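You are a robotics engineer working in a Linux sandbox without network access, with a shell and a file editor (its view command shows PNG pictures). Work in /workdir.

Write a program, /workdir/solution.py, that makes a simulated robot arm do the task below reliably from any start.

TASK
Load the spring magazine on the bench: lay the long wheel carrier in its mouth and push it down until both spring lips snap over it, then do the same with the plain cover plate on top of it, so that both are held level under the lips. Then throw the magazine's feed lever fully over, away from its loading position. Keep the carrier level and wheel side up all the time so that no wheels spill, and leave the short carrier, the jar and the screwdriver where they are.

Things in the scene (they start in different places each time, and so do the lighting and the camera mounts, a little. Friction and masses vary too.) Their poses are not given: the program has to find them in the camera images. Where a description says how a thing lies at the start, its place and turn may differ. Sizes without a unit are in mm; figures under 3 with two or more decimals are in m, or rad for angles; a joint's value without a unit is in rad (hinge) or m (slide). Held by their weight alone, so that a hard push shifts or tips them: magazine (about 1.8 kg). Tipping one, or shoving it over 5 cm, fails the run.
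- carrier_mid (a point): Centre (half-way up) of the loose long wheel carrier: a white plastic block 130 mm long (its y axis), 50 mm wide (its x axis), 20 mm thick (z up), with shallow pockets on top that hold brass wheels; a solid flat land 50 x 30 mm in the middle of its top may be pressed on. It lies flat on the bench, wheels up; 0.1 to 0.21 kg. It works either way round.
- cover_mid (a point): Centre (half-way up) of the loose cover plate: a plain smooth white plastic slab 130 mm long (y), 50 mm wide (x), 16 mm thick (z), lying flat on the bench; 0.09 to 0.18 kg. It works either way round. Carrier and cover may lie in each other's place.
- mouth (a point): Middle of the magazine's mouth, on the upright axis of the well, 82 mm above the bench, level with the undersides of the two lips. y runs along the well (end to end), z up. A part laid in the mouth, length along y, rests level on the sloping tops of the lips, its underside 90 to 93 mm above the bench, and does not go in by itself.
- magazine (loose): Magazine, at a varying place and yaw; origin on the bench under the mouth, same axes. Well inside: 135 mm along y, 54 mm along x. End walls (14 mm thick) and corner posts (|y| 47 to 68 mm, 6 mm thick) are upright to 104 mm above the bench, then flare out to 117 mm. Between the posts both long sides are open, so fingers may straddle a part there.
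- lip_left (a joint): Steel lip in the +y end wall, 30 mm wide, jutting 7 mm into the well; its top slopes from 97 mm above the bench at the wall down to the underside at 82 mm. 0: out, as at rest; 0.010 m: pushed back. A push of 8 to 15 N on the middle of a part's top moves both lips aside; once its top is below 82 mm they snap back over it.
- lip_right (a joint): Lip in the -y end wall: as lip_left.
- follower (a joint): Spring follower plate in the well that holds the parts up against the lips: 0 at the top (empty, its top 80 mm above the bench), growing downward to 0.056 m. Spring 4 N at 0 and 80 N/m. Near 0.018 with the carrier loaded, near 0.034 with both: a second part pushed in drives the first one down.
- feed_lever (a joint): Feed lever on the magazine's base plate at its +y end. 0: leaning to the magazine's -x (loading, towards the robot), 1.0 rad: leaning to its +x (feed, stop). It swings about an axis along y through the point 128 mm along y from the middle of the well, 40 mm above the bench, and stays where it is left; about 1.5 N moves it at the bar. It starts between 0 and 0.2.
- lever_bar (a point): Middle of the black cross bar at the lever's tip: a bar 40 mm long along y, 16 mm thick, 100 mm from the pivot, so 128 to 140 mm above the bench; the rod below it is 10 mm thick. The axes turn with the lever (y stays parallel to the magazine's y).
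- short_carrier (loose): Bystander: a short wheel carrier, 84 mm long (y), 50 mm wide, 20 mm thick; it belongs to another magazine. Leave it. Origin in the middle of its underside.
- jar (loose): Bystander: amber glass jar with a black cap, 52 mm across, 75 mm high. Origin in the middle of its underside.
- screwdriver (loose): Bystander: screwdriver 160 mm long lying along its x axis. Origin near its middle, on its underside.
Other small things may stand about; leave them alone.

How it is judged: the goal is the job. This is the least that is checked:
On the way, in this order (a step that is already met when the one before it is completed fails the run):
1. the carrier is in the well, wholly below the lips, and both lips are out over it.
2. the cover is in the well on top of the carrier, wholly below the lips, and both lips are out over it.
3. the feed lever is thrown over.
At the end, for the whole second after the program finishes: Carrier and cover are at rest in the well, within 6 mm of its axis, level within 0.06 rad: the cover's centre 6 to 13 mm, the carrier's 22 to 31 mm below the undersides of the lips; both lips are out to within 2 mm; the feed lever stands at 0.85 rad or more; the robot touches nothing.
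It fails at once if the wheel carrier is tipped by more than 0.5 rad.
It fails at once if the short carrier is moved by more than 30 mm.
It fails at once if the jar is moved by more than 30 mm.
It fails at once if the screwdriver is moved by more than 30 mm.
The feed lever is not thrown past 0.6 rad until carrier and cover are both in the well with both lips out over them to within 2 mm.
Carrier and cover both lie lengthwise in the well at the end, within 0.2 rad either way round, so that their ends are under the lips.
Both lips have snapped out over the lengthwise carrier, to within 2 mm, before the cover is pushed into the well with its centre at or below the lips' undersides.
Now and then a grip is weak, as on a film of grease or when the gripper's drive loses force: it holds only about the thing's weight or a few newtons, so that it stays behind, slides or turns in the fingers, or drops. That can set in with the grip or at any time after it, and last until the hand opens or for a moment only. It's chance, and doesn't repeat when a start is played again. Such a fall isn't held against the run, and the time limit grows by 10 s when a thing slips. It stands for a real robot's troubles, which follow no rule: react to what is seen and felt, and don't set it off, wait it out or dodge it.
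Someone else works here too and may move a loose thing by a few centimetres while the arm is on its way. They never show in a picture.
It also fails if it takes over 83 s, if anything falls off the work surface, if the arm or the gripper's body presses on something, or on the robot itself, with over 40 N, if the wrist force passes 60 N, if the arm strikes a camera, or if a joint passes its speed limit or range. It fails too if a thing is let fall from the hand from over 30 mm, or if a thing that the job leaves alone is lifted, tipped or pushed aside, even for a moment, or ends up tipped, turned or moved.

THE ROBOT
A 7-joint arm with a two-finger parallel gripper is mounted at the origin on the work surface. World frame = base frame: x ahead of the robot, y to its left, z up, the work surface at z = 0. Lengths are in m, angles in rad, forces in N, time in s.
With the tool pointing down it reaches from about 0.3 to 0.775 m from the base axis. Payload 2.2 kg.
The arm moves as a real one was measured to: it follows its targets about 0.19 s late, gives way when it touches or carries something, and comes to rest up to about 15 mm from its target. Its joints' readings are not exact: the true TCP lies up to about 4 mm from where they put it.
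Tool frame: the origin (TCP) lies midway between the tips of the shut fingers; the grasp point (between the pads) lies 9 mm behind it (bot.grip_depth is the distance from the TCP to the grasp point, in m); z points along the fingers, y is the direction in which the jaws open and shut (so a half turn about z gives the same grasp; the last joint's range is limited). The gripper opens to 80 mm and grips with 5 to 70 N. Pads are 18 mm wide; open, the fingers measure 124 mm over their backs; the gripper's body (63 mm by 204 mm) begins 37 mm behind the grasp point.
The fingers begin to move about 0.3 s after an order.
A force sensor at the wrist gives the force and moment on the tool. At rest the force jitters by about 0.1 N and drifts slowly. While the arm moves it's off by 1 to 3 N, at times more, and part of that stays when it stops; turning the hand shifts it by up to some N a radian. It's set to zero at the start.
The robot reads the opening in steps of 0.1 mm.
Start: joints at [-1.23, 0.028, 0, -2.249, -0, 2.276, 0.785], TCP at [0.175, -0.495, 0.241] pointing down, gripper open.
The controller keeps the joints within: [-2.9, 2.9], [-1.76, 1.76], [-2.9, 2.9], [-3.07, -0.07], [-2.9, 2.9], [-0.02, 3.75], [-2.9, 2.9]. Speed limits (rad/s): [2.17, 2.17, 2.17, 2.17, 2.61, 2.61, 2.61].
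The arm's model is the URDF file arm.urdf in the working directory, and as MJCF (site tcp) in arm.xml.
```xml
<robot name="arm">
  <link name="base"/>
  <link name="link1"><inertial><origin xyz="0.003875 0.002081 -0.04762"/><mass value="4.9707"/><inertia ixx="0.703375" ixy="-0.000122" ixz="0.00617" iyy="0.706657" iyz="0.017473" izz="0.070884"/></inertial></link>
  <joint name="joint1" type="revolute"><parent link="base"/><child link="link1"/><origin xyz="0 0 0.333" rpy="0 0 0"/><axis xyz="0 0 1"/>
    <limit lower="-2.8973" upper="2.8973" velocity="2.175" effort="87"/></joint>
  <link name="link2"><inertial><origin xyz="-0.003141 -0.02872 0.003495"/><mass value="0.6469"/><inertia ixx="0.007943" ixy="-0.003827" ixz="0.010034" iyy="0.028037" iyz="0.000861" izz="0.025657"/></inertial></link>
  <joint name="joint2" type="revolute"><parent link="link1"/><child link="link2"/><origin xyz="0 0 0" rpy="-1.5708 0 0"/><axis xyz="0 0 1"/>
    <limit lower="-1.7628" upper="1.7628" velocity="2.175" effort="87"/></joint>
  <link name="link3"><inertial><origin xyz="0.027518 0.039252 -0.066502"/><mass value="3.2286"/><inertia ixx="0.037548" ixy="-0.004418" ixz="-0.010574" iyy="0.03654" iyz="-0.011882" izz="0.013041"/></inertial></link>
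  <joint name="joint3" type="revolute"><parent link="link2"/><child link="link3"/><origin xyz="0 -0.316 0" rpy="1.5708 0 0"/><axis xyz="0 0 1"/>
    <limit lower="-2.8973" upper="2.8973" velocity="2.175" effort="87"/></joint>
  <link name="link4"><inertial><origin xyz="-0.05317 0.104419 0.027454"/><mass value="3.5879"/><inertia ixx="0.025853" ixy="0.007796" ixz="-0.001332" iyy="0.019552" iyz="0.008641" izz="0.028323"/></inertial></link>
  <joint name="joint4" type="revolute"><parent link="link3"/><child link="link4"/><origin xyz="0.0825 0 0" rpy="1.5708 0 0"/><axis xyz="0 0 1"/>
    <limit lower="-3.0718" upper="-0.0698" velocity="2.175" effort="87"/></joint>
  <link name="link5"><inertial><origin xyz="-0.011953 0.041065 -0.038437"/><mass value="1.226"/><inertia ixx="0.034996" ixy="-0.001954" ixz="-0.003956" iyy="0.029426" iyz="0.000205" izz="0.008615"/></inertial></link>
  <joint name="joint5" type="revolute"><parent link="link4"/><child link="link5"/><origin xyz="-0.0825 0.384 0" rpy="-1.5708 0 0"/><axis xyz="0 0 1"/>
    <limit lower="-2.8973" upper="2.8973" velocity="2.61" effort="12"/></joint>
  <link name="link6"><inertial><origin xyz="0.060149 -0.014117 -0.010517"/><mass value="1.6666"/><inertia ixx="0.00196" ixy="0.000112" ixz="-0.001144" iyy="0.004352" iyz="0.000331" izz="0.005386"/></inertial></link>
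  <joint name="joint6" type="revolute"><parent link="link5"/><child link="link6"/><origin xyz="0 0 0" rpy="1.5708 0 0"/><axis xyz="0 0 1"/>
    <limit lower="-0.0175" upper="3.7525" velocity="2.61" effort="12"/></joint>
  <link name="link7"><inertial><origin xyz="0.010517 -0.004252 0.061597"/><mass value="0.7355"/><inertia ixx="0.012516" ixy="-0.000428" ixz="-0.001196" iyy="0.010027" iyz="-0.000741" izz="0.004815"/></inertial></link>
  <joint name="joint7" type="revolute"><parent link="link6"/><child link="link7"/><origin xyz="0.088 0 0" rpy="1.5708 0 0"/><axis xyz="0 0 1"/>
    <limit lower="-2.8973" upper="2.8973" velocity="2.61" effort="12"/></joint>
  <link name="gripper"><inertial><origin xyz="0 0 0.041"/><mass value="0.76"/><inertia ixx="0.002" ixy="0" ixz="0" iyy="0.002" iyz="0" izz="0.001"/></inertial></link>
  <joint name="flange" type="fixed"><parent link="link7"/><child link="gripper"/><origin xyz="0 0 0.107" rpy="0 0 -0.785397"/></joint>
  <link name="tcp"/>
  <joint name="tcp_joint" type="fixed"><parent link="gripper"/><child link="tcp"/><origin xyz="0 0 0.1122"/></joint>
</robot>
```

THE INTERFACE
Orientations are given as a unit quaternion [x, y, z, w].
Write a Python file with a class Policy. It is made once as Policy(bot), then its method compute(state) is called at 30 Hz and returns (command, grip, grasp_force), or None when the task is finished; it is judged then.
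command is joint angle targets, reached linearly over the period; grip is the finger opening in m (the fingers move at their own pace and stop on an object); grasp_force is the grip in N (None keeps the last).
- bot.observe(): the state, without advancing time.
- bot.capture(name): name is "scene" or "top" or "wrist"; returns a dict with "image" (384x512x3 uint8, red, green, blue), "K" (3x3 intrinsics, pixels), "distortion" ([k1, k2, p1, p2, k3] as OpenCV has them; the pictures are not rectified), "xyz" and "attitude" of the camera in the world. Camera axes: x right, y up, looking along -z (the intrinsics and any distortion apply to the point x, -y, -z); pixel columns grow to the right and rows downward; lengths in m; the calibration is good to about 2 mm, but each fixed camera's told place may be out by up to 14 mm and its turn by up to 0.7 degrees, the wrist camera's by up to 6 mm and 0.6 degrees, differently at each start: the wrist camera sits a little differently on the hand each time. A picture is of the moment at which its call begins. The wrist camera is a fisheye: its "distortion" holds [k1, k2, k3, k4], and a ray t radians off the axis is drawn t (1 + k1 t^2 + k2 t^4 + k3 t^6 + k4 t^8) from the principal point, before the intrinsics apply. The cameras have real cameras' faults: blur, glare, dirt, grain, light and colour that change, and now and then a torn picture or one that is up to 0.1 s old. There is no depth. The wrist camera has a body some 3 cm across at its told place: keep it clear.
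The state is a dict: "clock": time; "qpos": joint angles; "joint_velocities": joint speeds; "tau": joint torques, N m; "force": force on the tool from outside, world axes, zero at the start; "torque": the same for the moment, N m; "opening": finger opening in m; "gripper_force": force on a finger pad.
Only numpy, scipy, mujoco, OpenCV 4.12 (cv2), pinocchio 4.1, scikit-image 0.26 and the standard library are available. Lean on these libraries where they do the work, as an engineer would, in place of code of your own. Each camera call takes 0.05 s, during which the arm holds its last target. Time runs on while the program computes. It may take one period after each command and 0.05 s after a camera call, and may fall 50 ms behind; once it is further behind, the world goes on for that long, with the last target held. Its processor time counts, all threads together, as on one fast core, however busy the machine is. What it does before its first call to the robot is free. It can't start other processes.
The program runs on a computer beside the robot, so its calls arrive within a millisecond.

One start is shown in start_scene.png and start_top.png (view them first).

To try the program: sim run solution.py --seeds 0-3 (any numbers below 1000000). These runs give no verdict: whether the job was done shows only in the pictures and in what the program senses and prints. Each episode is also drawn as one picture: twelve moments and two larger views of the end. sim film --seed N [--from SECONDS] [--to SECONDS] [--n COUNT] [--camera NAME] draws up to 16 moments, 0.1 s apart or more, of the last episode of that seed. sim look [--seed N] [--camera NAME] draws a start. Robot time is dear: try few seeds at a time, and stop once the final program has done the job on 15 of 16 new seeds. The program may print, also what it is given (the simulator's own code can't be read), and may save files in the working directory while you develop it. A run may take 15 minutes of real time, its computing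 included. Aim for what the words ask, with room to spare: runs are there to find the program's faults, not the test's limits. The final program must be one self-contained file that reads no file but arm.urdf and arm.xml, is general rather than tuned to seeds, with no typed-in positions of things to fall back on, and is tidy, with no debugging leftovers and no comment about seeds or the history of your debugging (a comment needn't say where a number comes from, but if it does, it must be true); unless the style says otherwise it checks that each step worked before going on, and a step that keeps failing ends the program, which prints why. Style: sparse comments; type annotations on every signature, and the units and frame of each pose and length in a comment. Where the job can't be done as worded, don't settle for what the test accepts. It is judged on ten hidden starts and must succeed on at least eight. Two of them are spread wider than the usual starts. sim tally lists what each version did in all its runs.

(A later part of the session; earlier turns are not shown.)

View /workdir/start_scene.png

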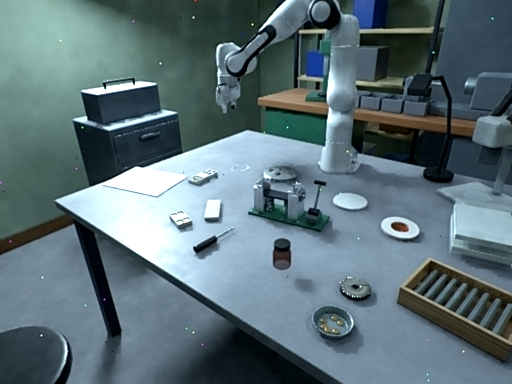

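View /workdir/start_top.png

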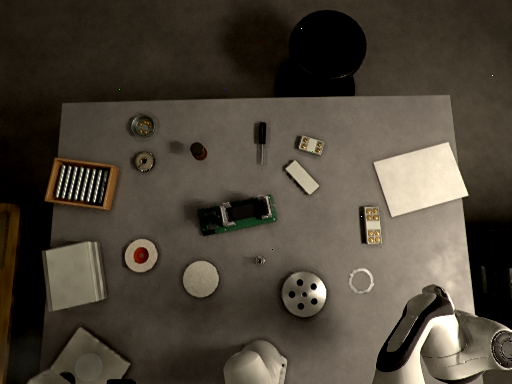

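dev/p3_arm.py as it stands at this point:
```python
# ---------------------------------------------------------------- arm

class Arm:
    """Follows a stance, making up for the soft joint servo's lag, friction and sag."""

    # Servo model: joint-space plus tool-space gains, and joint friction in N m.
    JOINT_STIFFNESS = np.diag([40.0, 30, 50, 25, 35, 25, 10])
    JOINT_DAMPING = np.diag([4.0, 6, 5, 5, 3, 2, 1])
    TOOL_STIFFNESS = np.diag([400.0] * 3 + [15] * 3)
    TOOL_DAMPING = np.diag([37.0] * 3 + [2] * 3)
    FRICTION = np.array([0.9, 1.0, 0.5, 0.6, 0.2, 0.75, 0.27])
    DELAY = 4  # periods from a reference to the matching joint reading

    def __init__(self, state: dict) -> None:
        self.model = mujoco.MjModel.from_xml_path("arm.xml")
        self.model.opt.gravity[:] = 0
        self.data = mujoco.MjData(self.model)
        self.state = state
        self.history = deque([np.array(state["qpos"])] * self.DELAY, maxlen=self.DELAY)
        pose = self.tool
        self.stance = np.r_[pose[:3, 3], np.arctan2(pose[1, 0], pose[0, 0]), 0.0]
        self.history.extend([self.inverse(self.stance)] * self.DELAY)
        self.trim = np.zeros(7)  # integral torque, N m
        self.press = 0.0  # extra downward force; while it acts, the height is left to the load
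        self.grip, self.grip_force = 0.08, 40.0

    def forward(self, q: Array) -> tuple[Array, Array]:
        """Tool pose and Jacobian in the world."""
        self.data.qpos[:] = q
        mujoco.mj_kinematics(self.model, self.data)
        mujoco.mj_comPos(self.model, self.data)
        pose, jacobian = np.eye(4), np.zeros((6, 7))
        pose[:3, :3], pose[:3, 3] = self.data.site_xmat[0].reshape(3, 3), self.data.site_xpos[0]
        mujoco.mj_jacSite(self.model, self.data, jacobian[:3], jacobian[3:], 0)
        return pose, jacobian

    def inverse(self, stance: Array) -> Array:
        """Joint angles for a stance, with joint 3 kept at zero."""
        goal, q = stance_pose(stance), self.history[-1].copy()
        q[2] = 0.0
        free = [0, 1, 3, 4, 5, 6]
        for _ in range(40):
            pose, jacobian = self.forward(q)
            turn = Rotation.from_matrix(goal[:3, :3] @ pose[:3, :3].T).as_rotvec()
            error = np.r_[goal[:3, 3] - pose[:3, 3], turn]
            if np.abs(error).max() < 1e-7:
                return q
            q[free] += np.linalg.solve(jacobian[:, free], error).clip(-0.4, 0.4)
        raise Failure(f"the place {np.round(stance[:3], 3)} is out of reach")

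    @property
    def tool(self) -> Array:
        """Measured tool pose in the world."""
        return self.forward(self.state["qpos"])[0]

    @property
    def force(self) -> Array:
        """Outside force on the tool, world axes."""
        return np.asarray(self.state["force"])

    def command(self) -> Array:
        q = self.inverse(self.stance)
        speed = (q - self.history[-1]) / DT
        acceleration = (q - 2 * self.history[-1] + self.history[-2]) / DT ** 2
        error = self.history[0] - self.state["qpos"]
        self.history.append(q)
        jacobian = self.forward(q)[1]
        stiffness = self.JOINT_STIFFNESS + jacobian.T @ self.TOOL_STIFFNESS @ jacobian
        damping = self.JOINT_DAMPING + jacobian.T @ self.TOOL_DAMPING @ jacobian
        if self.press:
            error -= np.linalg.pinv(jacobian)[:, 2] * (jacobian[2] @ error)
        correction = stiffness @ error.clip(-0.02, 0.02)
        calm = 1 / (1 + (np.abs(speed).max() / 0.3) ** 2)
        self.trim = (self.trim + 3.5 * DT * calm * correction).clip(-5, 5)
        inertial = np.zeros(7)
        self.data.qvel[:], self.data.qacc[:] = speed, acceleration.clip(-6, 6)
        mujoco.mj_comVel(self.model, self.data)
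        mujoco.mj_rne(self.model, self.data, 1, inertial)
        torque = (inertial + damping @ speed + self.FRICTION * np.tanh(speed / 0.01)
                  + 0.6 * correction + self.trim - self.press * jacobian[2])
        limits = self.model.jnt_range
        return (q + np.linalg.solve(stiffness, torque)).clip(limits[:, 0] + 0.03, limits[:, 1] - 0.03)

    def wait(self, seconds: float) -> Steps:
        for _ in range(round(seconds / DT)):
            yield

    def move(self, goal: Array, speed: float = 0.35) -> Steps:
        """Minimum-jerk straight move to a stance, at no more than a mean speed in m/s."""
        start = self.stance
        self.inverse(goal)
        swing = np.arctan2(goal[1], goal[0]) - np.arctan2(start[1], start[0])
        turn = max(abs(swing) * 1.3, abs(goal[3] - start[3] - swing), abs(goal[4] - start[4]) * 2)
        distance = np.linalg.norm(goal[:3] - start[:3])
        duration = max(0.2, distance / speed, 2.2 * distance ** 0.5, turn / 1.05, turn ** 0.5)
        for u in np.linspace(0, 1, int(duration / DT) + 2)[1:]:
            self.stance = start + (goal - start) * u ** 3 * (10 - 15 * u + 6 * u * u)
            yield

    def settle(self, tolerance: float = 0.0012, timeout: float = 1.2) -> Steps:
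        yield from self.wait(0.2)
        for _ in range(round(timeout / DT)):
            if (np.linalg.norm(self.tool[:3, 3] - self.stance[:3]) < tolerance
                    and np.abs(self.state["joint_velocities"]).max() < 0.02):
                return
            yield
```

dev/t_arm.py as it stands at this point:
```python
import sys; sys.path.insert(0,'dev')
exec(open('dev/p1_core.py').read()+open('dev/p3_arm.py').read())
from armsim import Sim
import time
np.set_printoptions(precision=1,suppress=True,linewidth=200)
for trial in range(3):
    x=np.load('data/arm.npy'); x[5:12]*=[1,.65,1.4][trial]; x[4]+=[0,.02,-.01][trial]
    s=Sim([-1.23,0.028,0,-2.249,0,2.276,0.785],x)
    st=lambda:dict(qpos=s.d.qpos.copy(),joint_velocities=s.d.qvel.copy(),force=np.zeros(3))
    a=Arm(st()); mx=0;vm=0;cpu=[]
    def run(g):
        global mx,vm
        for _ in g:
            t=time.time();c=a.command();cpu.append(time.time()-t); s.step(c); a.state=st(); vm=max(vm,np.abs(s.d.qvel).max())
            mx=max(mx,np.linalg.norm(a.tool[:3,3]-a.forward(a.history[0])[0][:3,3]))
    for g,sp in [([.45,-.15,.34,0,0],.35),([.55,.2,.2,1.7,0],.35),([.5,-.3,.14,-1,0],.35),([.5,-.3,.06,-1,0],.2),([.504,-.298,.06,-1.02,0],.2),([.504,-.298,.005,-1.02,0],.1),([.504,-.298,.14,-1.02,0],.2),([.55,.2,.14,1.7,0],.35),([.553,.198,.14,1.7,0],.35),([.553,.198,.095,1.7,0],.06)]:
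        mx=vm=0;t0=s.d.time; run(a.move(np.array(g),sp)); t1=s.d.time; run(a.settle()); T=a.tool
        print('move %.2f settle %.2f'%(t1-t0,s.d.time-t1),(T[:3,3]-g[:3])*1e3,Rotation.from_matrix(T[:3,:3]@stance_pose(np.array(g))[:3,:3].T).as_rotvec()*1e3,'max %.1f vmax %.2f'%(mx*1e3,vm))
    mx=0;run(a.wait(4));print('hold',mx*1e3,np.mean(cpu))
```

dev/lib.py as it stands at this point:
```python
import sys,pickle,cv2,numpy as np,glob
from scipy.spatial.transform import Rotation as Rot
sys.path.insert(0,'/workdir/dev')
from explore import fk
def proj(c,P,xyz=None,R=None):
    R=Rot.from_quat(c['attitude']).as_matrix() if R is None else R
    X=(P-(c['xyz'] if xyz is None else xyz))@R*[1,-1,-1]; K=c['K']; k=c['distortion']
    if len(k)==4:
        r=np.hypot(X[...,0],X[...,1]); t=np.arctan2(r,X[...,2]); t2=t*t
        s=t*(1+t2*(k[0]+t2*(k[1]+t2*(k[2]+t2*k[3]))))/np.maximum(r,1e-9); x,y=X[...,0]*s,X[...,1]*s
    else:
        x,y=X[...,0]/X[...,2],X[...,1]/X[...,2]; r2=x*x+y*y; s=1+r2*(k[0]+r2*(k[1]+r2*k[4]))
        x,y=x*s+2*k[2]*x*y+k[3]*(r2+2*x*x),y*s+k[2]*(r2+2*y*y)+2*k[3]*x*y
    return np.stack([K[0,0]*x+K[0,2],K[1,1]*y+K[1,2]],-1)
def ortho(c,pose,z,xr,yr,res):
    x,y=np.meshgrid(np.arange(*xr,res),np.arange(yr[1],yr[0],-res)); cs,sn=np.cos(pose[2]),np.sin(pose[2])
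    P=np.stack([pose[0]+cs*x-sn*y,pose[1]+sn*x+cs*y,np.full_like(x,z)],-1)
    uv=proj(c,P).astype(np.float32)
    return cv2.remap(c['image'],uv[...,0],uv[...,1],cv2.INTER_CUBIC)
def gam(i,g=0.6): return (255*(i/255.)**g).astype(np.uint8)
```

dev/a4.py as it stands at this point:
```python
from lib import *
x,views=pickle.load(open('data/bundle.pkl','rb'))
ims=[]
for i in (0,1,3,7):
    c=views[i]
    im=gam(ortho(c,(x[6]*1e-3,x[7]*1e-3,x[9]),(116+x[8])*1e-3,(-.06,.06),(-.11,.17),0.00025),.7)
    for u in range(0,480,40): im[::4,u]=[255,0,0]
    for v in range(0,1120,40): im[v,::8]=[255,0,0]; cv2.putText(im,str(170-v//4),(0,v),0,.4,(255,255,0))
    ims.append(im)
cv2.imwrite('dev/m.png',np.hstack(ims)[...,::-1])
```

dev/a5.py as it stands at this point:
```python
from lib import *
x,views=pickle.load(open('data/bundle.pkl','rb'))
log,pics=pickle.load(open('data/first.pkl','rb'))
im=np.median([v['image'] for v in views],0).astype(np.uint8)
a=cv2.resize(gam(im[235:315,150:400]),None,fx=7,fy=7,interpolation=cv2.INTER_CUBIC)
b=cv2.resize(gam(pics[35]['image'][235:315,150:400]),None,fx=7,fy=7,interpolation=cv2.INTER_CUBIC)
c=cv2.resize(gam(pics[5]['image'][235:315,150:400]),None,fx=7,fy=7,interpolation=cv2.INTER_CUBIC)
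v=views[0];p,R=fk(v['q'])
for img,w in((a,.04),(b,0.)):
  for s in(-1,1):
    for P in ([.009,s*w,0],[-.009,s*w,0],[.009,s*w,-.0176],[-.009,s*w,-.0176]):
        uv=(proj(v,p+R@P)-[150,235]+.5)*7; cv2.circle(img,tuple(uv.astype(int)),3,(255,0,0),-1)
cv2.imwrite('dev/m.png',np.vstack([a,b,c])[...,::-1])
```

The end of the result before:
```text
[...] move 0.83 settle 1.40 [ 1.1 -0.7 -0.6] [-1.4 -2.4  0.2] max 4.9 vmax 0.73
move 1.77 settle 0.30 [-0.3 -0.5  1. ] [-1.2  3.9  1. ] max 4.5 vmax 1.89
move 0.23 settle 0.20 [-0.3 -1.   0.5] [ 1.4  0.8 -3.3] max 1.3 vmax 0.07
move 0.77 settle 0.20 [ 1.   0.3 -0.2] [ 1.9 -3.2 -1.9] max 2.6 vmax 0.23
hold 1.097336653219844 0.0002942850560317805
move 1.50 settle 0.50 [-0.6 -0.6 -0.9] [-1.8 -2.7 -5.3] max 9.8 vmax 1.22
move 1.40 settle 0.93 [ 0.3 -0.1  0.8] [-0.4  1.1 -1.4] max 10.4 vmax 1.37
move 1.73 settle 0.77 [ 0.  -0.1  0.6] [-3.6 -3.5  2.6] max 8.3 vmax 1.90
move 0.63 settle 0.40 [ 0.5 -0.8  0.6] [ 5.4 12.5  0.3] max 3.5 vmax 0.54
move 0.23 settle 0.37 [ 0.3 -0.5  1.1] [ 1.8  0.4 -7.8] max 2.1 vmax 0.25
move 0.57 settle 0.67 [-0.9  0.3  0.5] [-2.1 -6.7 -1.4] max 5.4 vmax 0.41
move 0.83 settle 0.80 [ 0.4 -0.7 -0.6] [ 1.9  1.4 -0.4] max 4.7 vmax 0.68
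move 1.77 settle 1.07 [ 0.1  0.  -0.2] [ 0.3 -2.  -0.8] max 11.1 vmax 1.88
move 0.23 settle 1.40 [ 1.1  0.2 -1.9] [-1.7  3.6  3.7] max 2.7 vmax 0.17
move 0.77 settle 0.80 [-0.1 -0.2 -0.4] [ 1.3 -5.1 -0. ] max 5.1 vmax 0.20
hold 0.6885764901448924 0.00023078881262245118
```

```bash
cd /workdir; sed -i 's/2.2 \* distance \*\* 0.5/2.8 * distance ** 0.5/; s/max(0.2, distance/max(0.3, distance/' dev/p3_arm.py
for v in "0.0 3.5 0.6" "0.5 3.5 0.6" "0.5 3.0 0.3" "0.8 2.5 0.3" "0.3 5 0.8" "0 5 0.8"; do set -- $v; sed "s/self.FRICTION \* np.tanh(speed \/ 0.01)/self.FRICTION * (np.tanh(speed \/ 0.01)+$1*np.tanh(correction\/self.FRICTION*4)*(1-np.abs(np.tanh(speed\/.01))))/; s/3.5 \* DT/$2 * DT/; s/0.6 \* correction/$3 * correction/" dev/p3_arm.py > /tmp/arm.py; sed 's#dev/p3_arm.py#/tmp/arm.py#' dev/t_arm.py > /tmp/t.py; echo $v; python3 /tmp/t.py | awk '/move/{s+=$4; m+=$(NF-2); n++; if(n%10==0){printf "settle %.2f max %.1f | ", s/10,m/10; s=0;m=0}} /hold/{printf "hold %.1f || ",$2} END{print ""}'; done
```

```text
0.0 3.5 0.6
settle 0.63 max 4.4 | hold 0.7 || settle 0.34 max 3.1 | hold 1.0 || settle 0.81 max 5.7 | hold 0.9 || 
0.5 3.5 0.6
settle 0.39 max 3.7 | hold 0.7 || settle 0.51 max 2.7 | hold 0.8 || settle 0.69 max 5.2 | hold 1.1 || 
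0.5 3.0 0.3
settle 0.51 max 4.4 | hold 0.7 || settle 0.63 max 2.9 | hold 0.9 || settle 0.66 max 5.8 | hold 1.1 || 
0.8 2.5 0.3
settle 0.40 max 3.9 | hold 0.4 || settle 0.50 max 2.6 | hold 1.1 || settle 0.81 max 5.7 | hold 1.1 || 
0.3 5 0.8
settle 0.35 max 3.7 | hold 0.7 || settle 0.61 max 2.9 | hold 0.8 || settle 0.58 max 4.8 | hold 1.0 || 
0 5 0.8
settle 0.41 max 3.8 | hold 0.8 || settle 0.65 max 2.9 | hold 1.0 || settle 0.68 max 4.9 | hold 0.5 ||
```

```bash
cd /workdir; sed -i 's/3.5 \* DT/4 * DT/; s/0.6 \* correction/0.7 * correction/' dev/p3_arm.py; cat > dev/p2_vision.py <<'E'
# ---------------------------------------------------------------- models

LIGHT, GREEN, BRASS, CLEAR = range(4)  # channels of a View


class Edge(NamedTuple):
    """A straight edge along x or y of its model's frame, in mm."""
    axis: int  # the axis that it runs along
    span: tuple[float, float]
    across: float  # its other level coordinate
    z: float
    sign: int  # +1 if the channel rises with that coordinate
    channel: int


class Shape:
    """Edges sampled as points (m, model frame), with boxes (given in mm) that may hide them."""

    def __init__(self, edges: list[Edge], boxes: Sequence = (), step_mm: float = 3.0) -> None:
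        self.edges, self.boxes = edges, np.reshape(boxes, (-1, 2, 3)) * MM
        rows = []
        for index, edge in enumerate(edges):
            along, normal = np.eye(3)[edge.axis], np.eye(3)[1 - edge.axis]
            for s in np.linspace(*edge.span, int(np.ptp(edge.span) / step_mm) + 2):
                point = (along * s + normal * edge.across + [0, 0, edge.z]) * MM
                rows.append((point, along, normal * edge.sign, edge.channel, index))
        self.points, self.along, self.rising, self.channel, self.index = map(np.array, zip(*rows))


class Part(NamedTuple):
    name: str
    thickness: float
    has_wheels: bool


CARRIER, COVER = Part("carrier", 0.020, True), Part("cover", 0.016, False)
PART_WIDTH = 0.050
LIP_UNDERSIDE = 0.082  # heights in the magazine frame
RESTING_UNDERSIDE = 0.0915

PART_FACE = Shape([Edge(1, (-62, 62), 25 * s, 0, -s, LIGHT) for s in (-1, 1)]
                  + [Edge(0, (-22, 22), 65 * s, 0, -s, LIGHT) for s in (-1, 1)], step_mm=2)
BASE_EDGES = ([Edge(1, (-95, 165), 47.7 * s, 12, -s, GREEN) for s in (-1, 1)]
              + [Edge(0, (-44, 44), -99, 12, 1, GREEN), Edge(0, (-44, 44), 168, 12, -1, GREEN)])
MAGAZINE_BOXES = [[(-38, 45, 12), (38, 84, 117)], [(-38, -84, 12), (38, -45, 117)],
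                  [(-26, -66, 50), (26, 66, 82)], [(-24, -92, 70), (24, 92, 100)]]
MAGAZINE = Shape(BASE_EDGES, MAGAZINE_BOXES)


def pad_shape(opening: float) -> Shape:
    """The black pads' outline as the wrist camera sees it, in the tool frame."""
    w = opening / 2 / MM
    edges = []
    for s in (-1, 1):
        span = tuple(sorted((s * (w + 2), s * (w + 7))))
        edges += [Edge(1, span, PAD[0], 0, 1, LIGHT), Edge(1, span, PAD[1], -17, -1, LIGHT),
                  Edge(0, (-7, -3), s * (w + PAD[2]), -2, -s, LIGHT),
                  Edge(0, (-6, 6), s * (w + PAD[3]), -17, s, LIGHT)]
    return Shape(edges, step_mm=0.7)
PAD = [7.5, -7.5, 0, 7.5]


def hand_boxes(opening: float, holding: bool) -> Array:
    """What the hand hides from the wrist camera, as boxes in the tool frame."""
    w = opening / 2 / MM
    boxes = [[(-40, -110, -110), (34, 110, -43)]]
    for s in (-1, 1):
        for inner, outer, top, tip in ((w - 1, w + 15, -22, 1), (w + 5, w + 28, -45, -18)):
            low, high = sorted((s * inner, s * outer))
            boxes.append([(-11, low, top), (11, high, tip)])
    if holding:
        boxes.append([(-72, -27, -18), (72, 27, 8)])
    return np.array(boxes) * MM


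# ---------------------------------------------------------------- vision

class Fit(NamedTuple):
    pose: Array
    support: float  # share of the visible edge points that the picture confirms
    seen: Array  # confirmed points, per edge


class View:
    """A picture split into channels, with its camera's pose in the world (OpenCV's axes)."""

    def __init__(self, shot: dict, camera: Array, tool: Array | None = None,
                 boxes: Array | None = None) -> None:
        self.camera, self.tool = camera, tool
        self.K, self.distortion = np.array(shot["K"]), np.array(shot["distortion"])
        self.lens = cv2.fisheye if len(self.distortion) == 4 else cv2
        rgb = cv2.GaussianBlur(shot["image"].astype(np.float32), (0, 0), 0.7)
        red, green, blue = cv2.split(np.log(rgb + 0.3 * float(np.median(rgb[::8, ::8])) + 2))
        clear = np.ones_like(red)
        if boxes is not None:
            rows, columns = np.mgrid[1.5:red.shape[0]:4, 1.5:red.shape[1]:4]
            pixels = np.c_[columns.ravel(), rows.ravel()][:, None]
            rays = np.c_[self.lens.undistortPoints(pixels, self.K, self.distortion)[:, 0], np.ones(rows.size)]
            mount = np.linalg.inv(tool) @ camera
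            free = ~hidden(mount[:3, 3], transform(mount, rays), boxes).reshape(rows.shape)
            clear = cv2.resize(free.astype(np.float32), red.shape[::-1])
        self.channels = cv2.merge([(red + 2 * green + blue) / 4, 2 * green - red - blue, red - blue, clear])

    def project(self, points: Array) -> Array:
        """Pixels of world points."""
        local = transform(np.linalg.inv(self.camera), points)[:, None]
        return self.lens.projectPoints(local, np.zeros(3), np.zeros(3), self.K, self.distortion)[0][:, 0]

    def sample(self, pixels: Array) -> Array:
        return cv2.remap(self.channels, pixels.astype(np.float32), None, cv2.INTER_CUBIC)

    def plan(self, frame: Array, half: tuple[int, int], step: float) -> Array:
        """The channels on a frame's xy plane: columns along x, rows along y, `step` m apart."""
        eye = np.linalg.inv(frame) @ self.camera
        flip = np.diag([1.0, 1.0, -1.0])
        x, y, height = eye[:3, 3] / step
        matrix = np.array([[height, 0, half[0] + x], [0, height, half[1] + y], [0, 0, 1]])
        maps = self.lens.initUndistortRectifyMap(self.K, self.distortion, flip @ eye[:3, :3], matrix,
                                                 (2 * half[0] + 1, 2 * half[1] + 1), cv2.CV_32FC1)
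        return cv2.remap(self.channels, *maps, cv2.INTER_LINEAR)

    def search(self, shape: Shape, around: Array, reach: float, turns: Array, step: float,
               count: int = 1) -> list[Array]:
        """The level poses, within `reach` of a pose and turned from it, that match best."""
        k = round(reach / step)
        n = k + int(np.linalg.norm(shape.points[:, :2], axis=1).max() / step) + 4
        plans = {z: self.plan(around @ make_pose((0, 0, z * MM)), (n, n), step)
                 for z in {edge.z for edge in shape.edges}}
        scores = np.zeros((len(turns), 2 * k + 1, 2 * k + 1), np.float32)
        for score, turn in zip(scores, turns):
            warp = cv2.getRotationMatrix2D((n, n), np.degrees(turn), 1.0)
            turned = {z: cv2.split(cv2.warpAffine(plan, warp, plan.shape[:2])) for z, plan in plans.items()}
            for edge in shape.edges:
                channels = turned[edge.z]
                rise = cv2.Sobel(channels[edge.channel], -1, edge.axis, 1 - edge.axis, scale=edge.sign / 4)
                rise = rise / (np.abs(rise) + 0.1) * (cv2.erode(channels[CLEAR], None) > 0.9)
                length = np.ptp(edge.span) * MM
                size, middle = [1, 1], [edge.across] * 2
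                size[edge.axis], middle[edge.axis] = round(length / step) | 1, np.mean(edge.span)
                centre = tuple(float(n + m * MM / step) for m in middle)
                score += length ** 0.5 * cv2.getRectSubPix(cv2.blur(rise, size), score.shape, centre)
        poses = []
        grid = np.stack(np.meshgrid(*[np.arange(-k, k + 1) * step] * 2), -1)
        turnings = [make_pose((0, 0, 0), (0, 0, turn)) for turn in turns]
        for _ in range(count):
            t, row, column = np.unravel_index(scores.argmax(), scores.shape)
            poses.append(around @ turnings[t] @ make_pose((*grid[row, column], 0)))
            spot = turnings[t][:2, :2] @ grid[row, column]
            for score, turning in zip(scores, turnings):
                pixel = np.rint(turning[:2, :2].T @ spot / step + k).astype(int)
                cv2.circle(score, pixel.tolist(), round(0.02 / step), -1.0, -1)
        return poses

    def refine(self, shape: Shape, guess: Array, freedom: Sequence[float],
               ranges: Sequence[float] = (4, 2.5, 1.5)) -> Fit:
        """Pull a pose onto the edges found within `ranges` pixels.

        `freedom` is the expected error of the guess, in its own frame: xyz, then rotation vector.
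        """
        freedom = np.array(freedom)
        free = freedom > 0

        def pose_at(x: Array) -> Array:
            change = np.zeros(6)
            change[free] = x * freedom[free]
            return guess @ make_pose(change[:3], change[3:])

        def misfit(x: Array) -> Array:
            pixels = self.project(transform(pose_at(x), shape.points[found]))
            return np.r_[((pixels - target[found]) * normal[found]).sum(1), 0.7 * x]

        x = np.zeros(free.sum())
        for reach in ranges:
            pose = pose_at(x)
            pixels, ahead, aside = (self.project(transform(pose, shape.points + MM * d))
                                    for d in (0, shape.along, shape.rising))
            normal = (ahead - pixels)[:, ::-1] * [-1, 1]
            normal /= np.linalg.norm(normal, axis=1, keepdims=True)
            normal *= np.sign((normal * (aside - pixels)).sum(1, keepdims=True))
            offsets = np.arange(-reach - 1, reach + 1.1, 0.25)
            samples = self.sample(pixels[:, None] + offsets[:, None] * normal[:, None])
            profile = samples[np.arange(len(pixels)), :, shape.channel]
            rise = profile[:, 8:] - profile[:, :-8]
            best = (rise * (1 - 0.3 * (offsets[4:-4] / reach) ** 2)).argmax(1)
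            target = pixels + offsets[4 + best, None] * normal
            eye = transform(np.linalg.inv(pose), self.camera[:3, 3])
            visible = (samples[..., CLEAR].min(1) > 0.9) & ~hidden(eye, shape.points, shape.boxes)
            found = visible & (rise.max(1) > 0.05) & (best > 0) & (best < rise.shape[1] - 1)
            if found.sum() < 12:
                return Fit(guess, 0.0, np.zeros(len(shape.edges)))
            solution = least_squares(misfit, x, loss="soft_l1", f_scale=0.3, max_nfev=8)
            x = solution.x
        confirmed = shape.index[found][np.abs(solution.fun[:found.sum()]) < 0.8]
        return Fit(pose_at(x), len(confirmed) / visible.sum(), np.bincount(confirmed, minlength=len(shape.edges)))

    def likeness(self, part: Part, pose: Array) -> float:
        """How well a top face looks like the part's; over 1 means that it does."""
        face = self.plan(pose, (22, 62), MM)  # 1 mm a pixel
        if part.has_wheels:
            land = np.median(face[52:73, :, BRASS])
            wheels = [face[62 + y - 7:62 + y + 8, 22 + x - 7:22 + x + 8, BRASS].mean() - land
                      for x in (-12, 12) for y in (-51, -27, 27, 51)]
            return float(np.sort(wheels)[1] / 0.08)
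        inner = face[3:-3, 3:-3]
        detail = np.abs(inner - cv2.GaussianBlur(inner, (0, 0), 5))
        return float(0.02 / (detail[..., LIGHT] + detail[..., BRASS]).mean())


def camera_pose(shot: dict) -> Array:
    """The told pose of a picture's camera in the world, with OpenCV's axes."""
    return make_pose(shot["xyz"], Rotation.from_quat(shot["attitude"]).as_rotvec()) @ np.diag([1, -1, -1, 1])


E
cat > dev/v.py <<'E'
import sys,pickle,time,glob; sys.path.insert(0,'/workdir/dev')
exec(''.join(open(f'/workdir/dev/{n}.py').read() for n in ('p1_core','p2_vision','p3_arm')))
np.set_printoptions(precision=2,suppress=True,linewidth=200)
from lib import gam
ARM=Arm(dict(qpos=np.array([-1.23,0.028,0,-2.249,0,2.276,0.785])))
def draw(img,view,shape,pose,col=(255,0,0),sc=2):
    for u in view.project(transform(pose,shape.points)):
        if np.abs(u).max()<2000: cv2.circle(img,tuple(np.rint((u+.5)*sc-.5).astype(int).tolist()),0 if sc<3 else 1,col,-1)
def big(c,sc=2): return cv2.resize(gam(c['image']),None,fx=sc,fy=sc,interpolation=cv2.INTER_CUBIC)
def desc(T): return '%s yaw %.3f tilt %.3f'%(T[:3,3]*1e3,yaw_of(T),tilt_of(T))
def tile(ims,cols,f='/workdir/dev/m.png'):
    ims=list(ims)
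    while len(ims)%cols: ims.append(np.zeros_like(ims[0]))
    cv2.imwrite(f,np.vstack([np.hstack(ims[i:i+cols]) for i in range(0,len(ims),cols)])[...,::-1])
E
cat > dev/t1.py <<'E'
exec(open('dev/v.py').read())
x,views=pickle.load(open('data/bundle.pkl','rb'))
# pad offsets per edge
for c in views[:4]+views[6:]:
    tool=ARM.forward(c['q'])[0]; v=View(c,camera_pose(c),tool); sh=pad_shape(c['opening']); out=[]
    for e in sh.edges:
        s1=Shape([e],step_mm=.25); fr=[0]*6; fr[1-e.axis]=.02
        f=v.refine(s1,tool,fr,(3,2)); out.append((np.linalg.inv(tool)@f.pose)[1-e.axis,3]*1e3)
    print(np.array(out))
ims=[]
for c in views:
    tool=ARM.forward(c['q'])[0]; t=time.process_time(); v=View(c,camera_pose(c),tool,hand_boxes(c['opening'],False)); t1=time.process_time()
    g=v.search(MAGAZINE,make_pose((.58,.2,0),(0,0,.1)),.06,np.arange(-.3,.31,.03),.002)[0]; t2=time.process_time()
    f=v.refine(MAGAZINE,g,(.01,.01,.003,0,0,.1)); t3=time.process_time()
    print(desc(g),desc(f.pose),f.support,f.seen,np.diff([t,t1,t2,t3]))
    im=big(c); im[cv2.resize(v.channels[...,3],None,fx=2,fy=2)<.9]//=2; draw(im,v,MAGAZINE,f.pose); draw(im,v,pad_shape(c['opening']),tool); ims.append(im)
log,pics=pickle.load(open('data/first.pkl','rb'))
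c=pics[0]; v=View(c,camera_pose(c)); t=time.process_time();g=v.search(MAGAZINE,make_pose((.5,0,0)),.45,np.arange(-1.2,1.21,.05),.004)[0];f=v.refine(MAGAZINE,g,(.01,.01,0,0,0,.1)); print(desc(f.pose),f.support,time.process_time()-t)
ims=ims[:1]+ims[6:]
for c in pics[7:10]:
    tool=ARM.forward(c['q'])[0]; v=View(c,camera_pose(c),tool,hand_boxes(c['opening'],False)); im=big(c); t=time.process_time()
    gs=v.search(PART_FACE,make_pose((.52,-.15,.018)),.36,np.arange(0,np.pi,.07),.0025,8); print(time.process_time()-t)
    for g in gs:
        f=v.refine(PART_FACE,g,(.01,.01,.003,0,0,.1)); print(desc(f.pose),'%.2f'%f.support,f.seen,'%.2f %.2f'%(v.likeness(CARRIER,f.pose),v.likeness(COVER,f.pose))); draw(im,v,PART_FACE,f.pose)
    print(time.process_time()-t); ims.append(im)
tile(ims,2)
E
python3 dev/t1.py
```

View /workdir/dev/m.png

```text
[-0.2   0.55  0.09 -0.27 -0.57 -0.09 -1.46 -0.68]
[-0.21  0.49  0.09 -0.23 -0.68 -0.09 -1.69 -0.69]
[-0.18  0.47  0.1  -0.27 -0.57  0.02 -1.62 -0.68]
[-0.21  0.46  1.43 -0.26 -0.53 -0.15 -1.61 -0.69]
[-0.24  0.52  0.01 -0.39 -0.63  0.03 -1.15 -0.78]
[-0.24  0.5   0.08 -0.39 -0.58  0.06 -1.62 -0.83]
[599.29 214.56   0.  ] yaw 0.220 tilt 0.000 [599.19 215.2   -0.35] yaw 0.216 tilt 0.000 0.9838709677419355 [45 40  8 29] [0.01 0.06 0.02]
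[598.41 218.46   0.  ] yaw 0.220 tilt 0.000 [598.6  216.68  -0.42] yaw 0.216 tilt 0.000 0.9097744360902256 [54 48  0 19] [0.01 0.06 0.02]
[599.29 214.56   0.  ] yaw 0.220 tilt 0.000 [599.04 214.49  -1.6 ] yaw 0.220 tilt 0.000 1.0 [38 35  0  0] [0.01 0.06 0.01]
[598.85 216.51   0.  ] yaw 0.220 tilt 0.000 [598.49 216.44  -2.25] yaw 0.216 tilt 0.000 1.0 [37 33  0  0] [0.01 0.06 0.02]
[598.85 216.51   0.  ] yaw 0.220 tilt 0.000 [597.22 217.23   1.28] yaw 0.217 tilt 0.000 0.9375 [88 21  4 22] [0.01 0.06 0.02]
[598.41 218.46   0.  ] yaw 0.220 tilt 0.000 [598.03 217.08   0.66] yaw 0.217 tilt 0.000 0.9507042253521126 [88 19  4 24] [0.01 0.06 0.02]
[599.29 214.56   0.  ] yaw 0.220 tilt 0.000 [598.7  216.8   -1.25] yaw 0.216 tilt 0.000 0.935251798561151 [86 17  3 24] [0.01 0.05 0.02]
[600.37 218.9    0.  ] yaw 0.220 tilt 0.000 [598.58 217.18   0.46] yaw 0.219 tilt 0.000 0.9103448275862069 [77 23  3 29] [0.01 0.06 0.02]
[581.3  235.12   0.  ] yaw 0.220 tilt 0.000 0.9900497512437811 0.26766063799999973
0.21231453100000008
[ 395.47 -281.84   28.14] yaw 1.716 tilt 0.000 1.00 [64 64 24 24] 4.69 0.10
[ 370.63 -285.43   28.  ] yaw 1.715 tilt 0.000 0.73 [52 53 24  0] -3.73 0.12
[ 427.42 -277.22   28.4 ] yaw 1.718 tilt 0.000 0.69 [49 49  0 24] -2.55 0.10
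[ 554.31 -486.83   17.99] yaw 1.822 tilt 0.000 0.50 [ 0 64  0 24] -0.20 2.75
[ 627.48 -467.77   18.38] yaw 1.823 tilt 0.000 0.50 [ 0 64 24  0] -0.28 2.92
[ 345.46 -288.88   27.21] yaw 1.713 tilt 0.000 0.59 [40 40 24  0] -3.36 0.18
[ 688.16 -206.93   65.83] yaw 2.859 tilt 0.000 0.53 [38 33  0 23] -0.82 0.18
[ 375.1  -242.21   13.5 ] yaw 0.142 tilt 0.000 0.42 [25 25 24  0] -0.31 0.33
0.3181263969999999
0.2054289859999998
[ 395.04 -281.12   24.84] yaw 1.719 tilt 0.000 1.00 [64 34 24 14] 4.14 0.08
[ 626.71 -466.22   18.04] yaw 1.824 tilt 0.000 0.50 [ 0 64 24  0] -0.24 2.68
[ 556.08 -484.53   18.03] yaw 1.825 tilt 0.000 0.50 [ 0 64  0 24] -0.20 2.69
[ 370.85 -284.7    24.79] yaw 1.718 tilt 0.000 0.78 [53 21 23  0] -3.59 0.10
[ 373.92 -338.87   18.01] yaw 1.711 tilt 0.000 0.37 [ 2 48  0 15] -0.25 0.63
[ 300.82 -337.27   18.71] yaw 1.957 tilt 0.000 0.30 [ 2 25 10 16] -0.21 0.18
[ 708.81 -198.9    31.05] yaw 2.870 tilt 0.000 0.65 [41 40  0 24] -1.73 0.17
[ 431.85 -302.77    2.53] yaw 0.150 tilt 0.000 0.39 [16 29  0 24] -0.44 0.12
0.31098115800000015
0.23590323200000007
[548.5  -58.27  21.53] yaw 0.339 tilt 0.000 1.00 [59 46 24  0] -0.13 3.77
[ 406.9  -278.16   26.8 ] yaw 1.718 tilt 0.000 0.81 [60 61  0 22] 2.26 0.09
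[ 372.46 -283.29   26.58] yaw 1.718 tilt 0.000 0.73 [53 52 24  0] -3.73 0.12
[557.98 -85.55  21.79] yaw 0.336 tilt 0.000 0.58 [52 47  0  0] -0.27 0.56
[ 347.56 -287.05   26.51] yaw 1.721 tilt 0.000 0.64 [47 40 24  2] -3.81 0.16
[ 709.8  -193.65   36.88] yaw 2.862 tilt 0.000 0.60 [41 41  0 24] -2.01 0.15
[ 696.23 -240.68   36.91] yaw 2.861 tilt 0.000 0.60 [41 40 24  0] -2.12 0.16
[ 446.68 -272.23   26.92] yaw 1.719 tilt 0.000 0.59 [39 40  0 24] -3.66 0.13
0.3502904769999997
```

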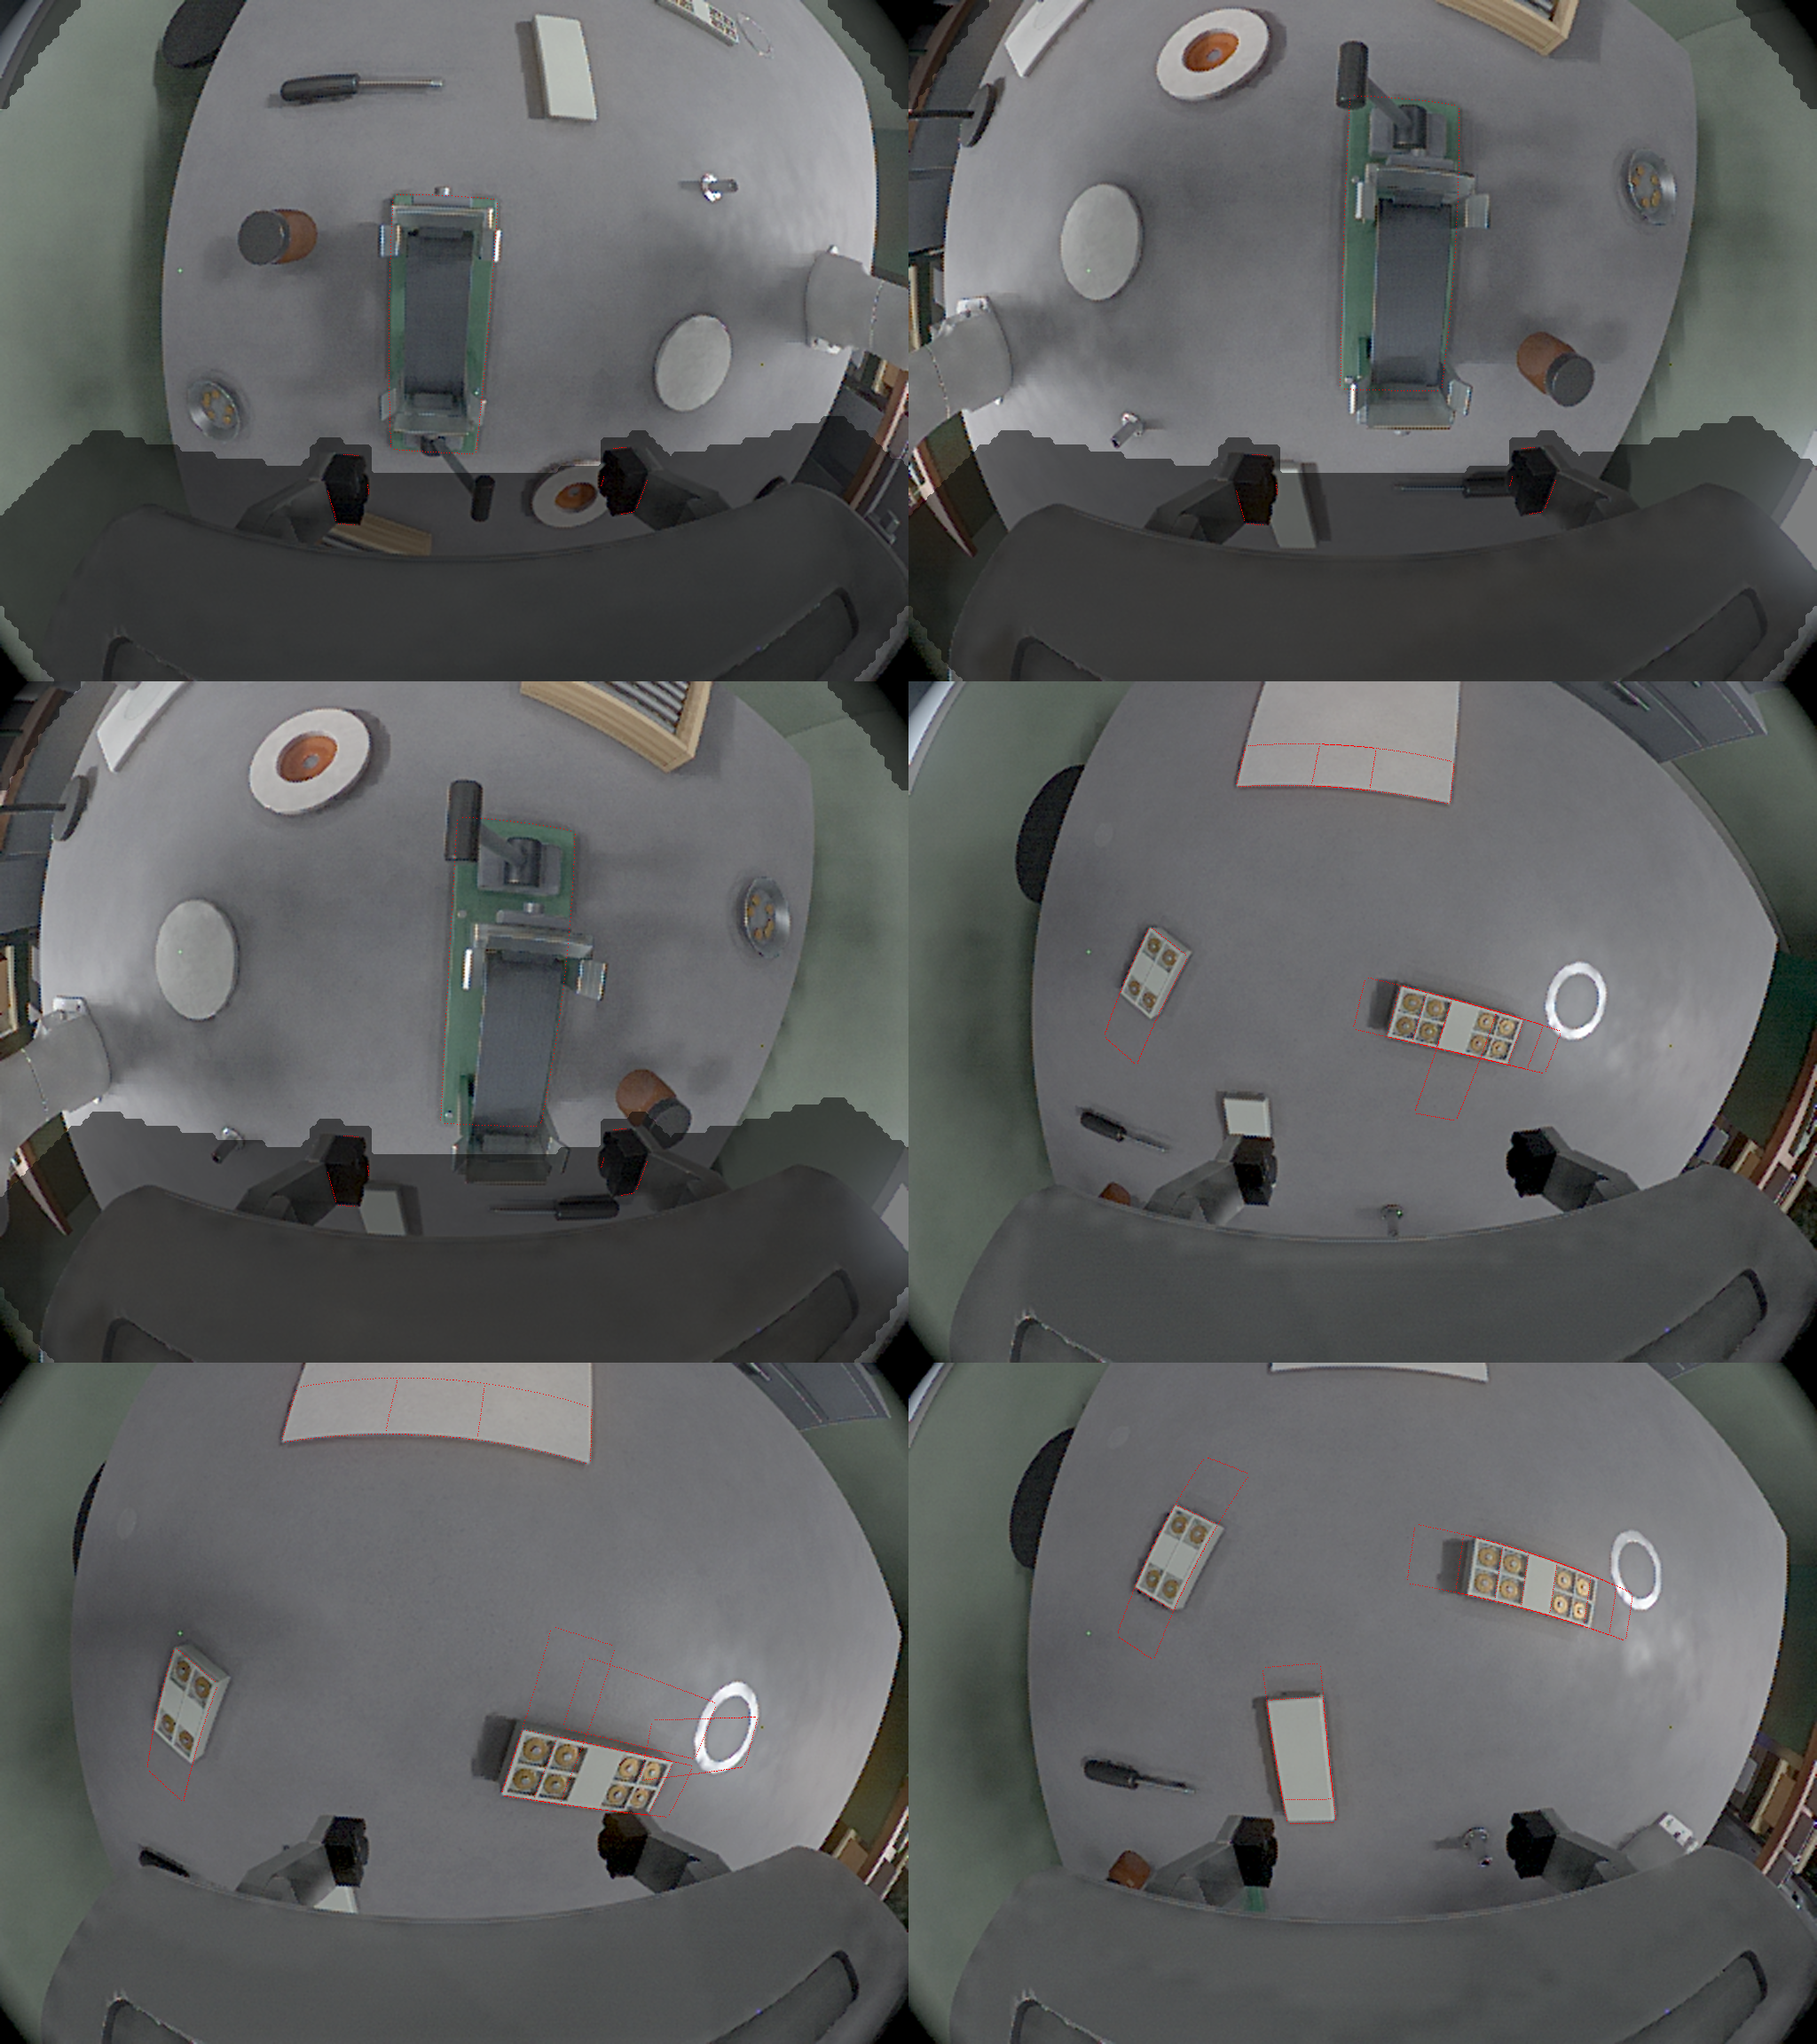

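```bash
cd /workdir; cat > dev/t2.py <<'E'
exec(open('dev/v.py').read())
x,views=pickle.load(open('data/bundle.pkl','rb')); log,pics=pickle.load(open('data/first.pkl','rb'))
t0=ARM.forward(views[0]['q'])[0]; mount=np.linalg.inv(t0)@camera_pose(views[0])
ims=[]
for c in pics[7:9]:
    tool=ARM.forward(c['q'])[0]; v=View(c,tool@mount,tool)
    g=v.search(PART_FACE,make_pose((.395,-.28,.02)),.03,np.arange(0,np.pi,.07),.002)[0]; f=v.refine(PART_FACE,g,(.01,.01,.01,0,0,.1)); print(desc(f.pose))
    p=v.plan(f.pose,(180,420),1e-3/6)
    for ch in (0,2):
        im=cv2.cvtColor(cv2.normalize(p[...,ch],None,0,255,cv2.NORM_MINMAX).astype(np.uint8),cv2.COLOR_GRAY2RGB); im[::60,::4]=[255,0,0]; im[::4,::60]=[255,0,0]; ims.append(im)
tile(ims,4)
E
python3 dev/t2.py
```

View /workdir/dev/m.png

```text
[ 393.04 -286.36   26.07] yaw 1.710 tilt 0.000
[ 392.98 -284.9    22.67] yaw 1.713 tilt 0.000
```

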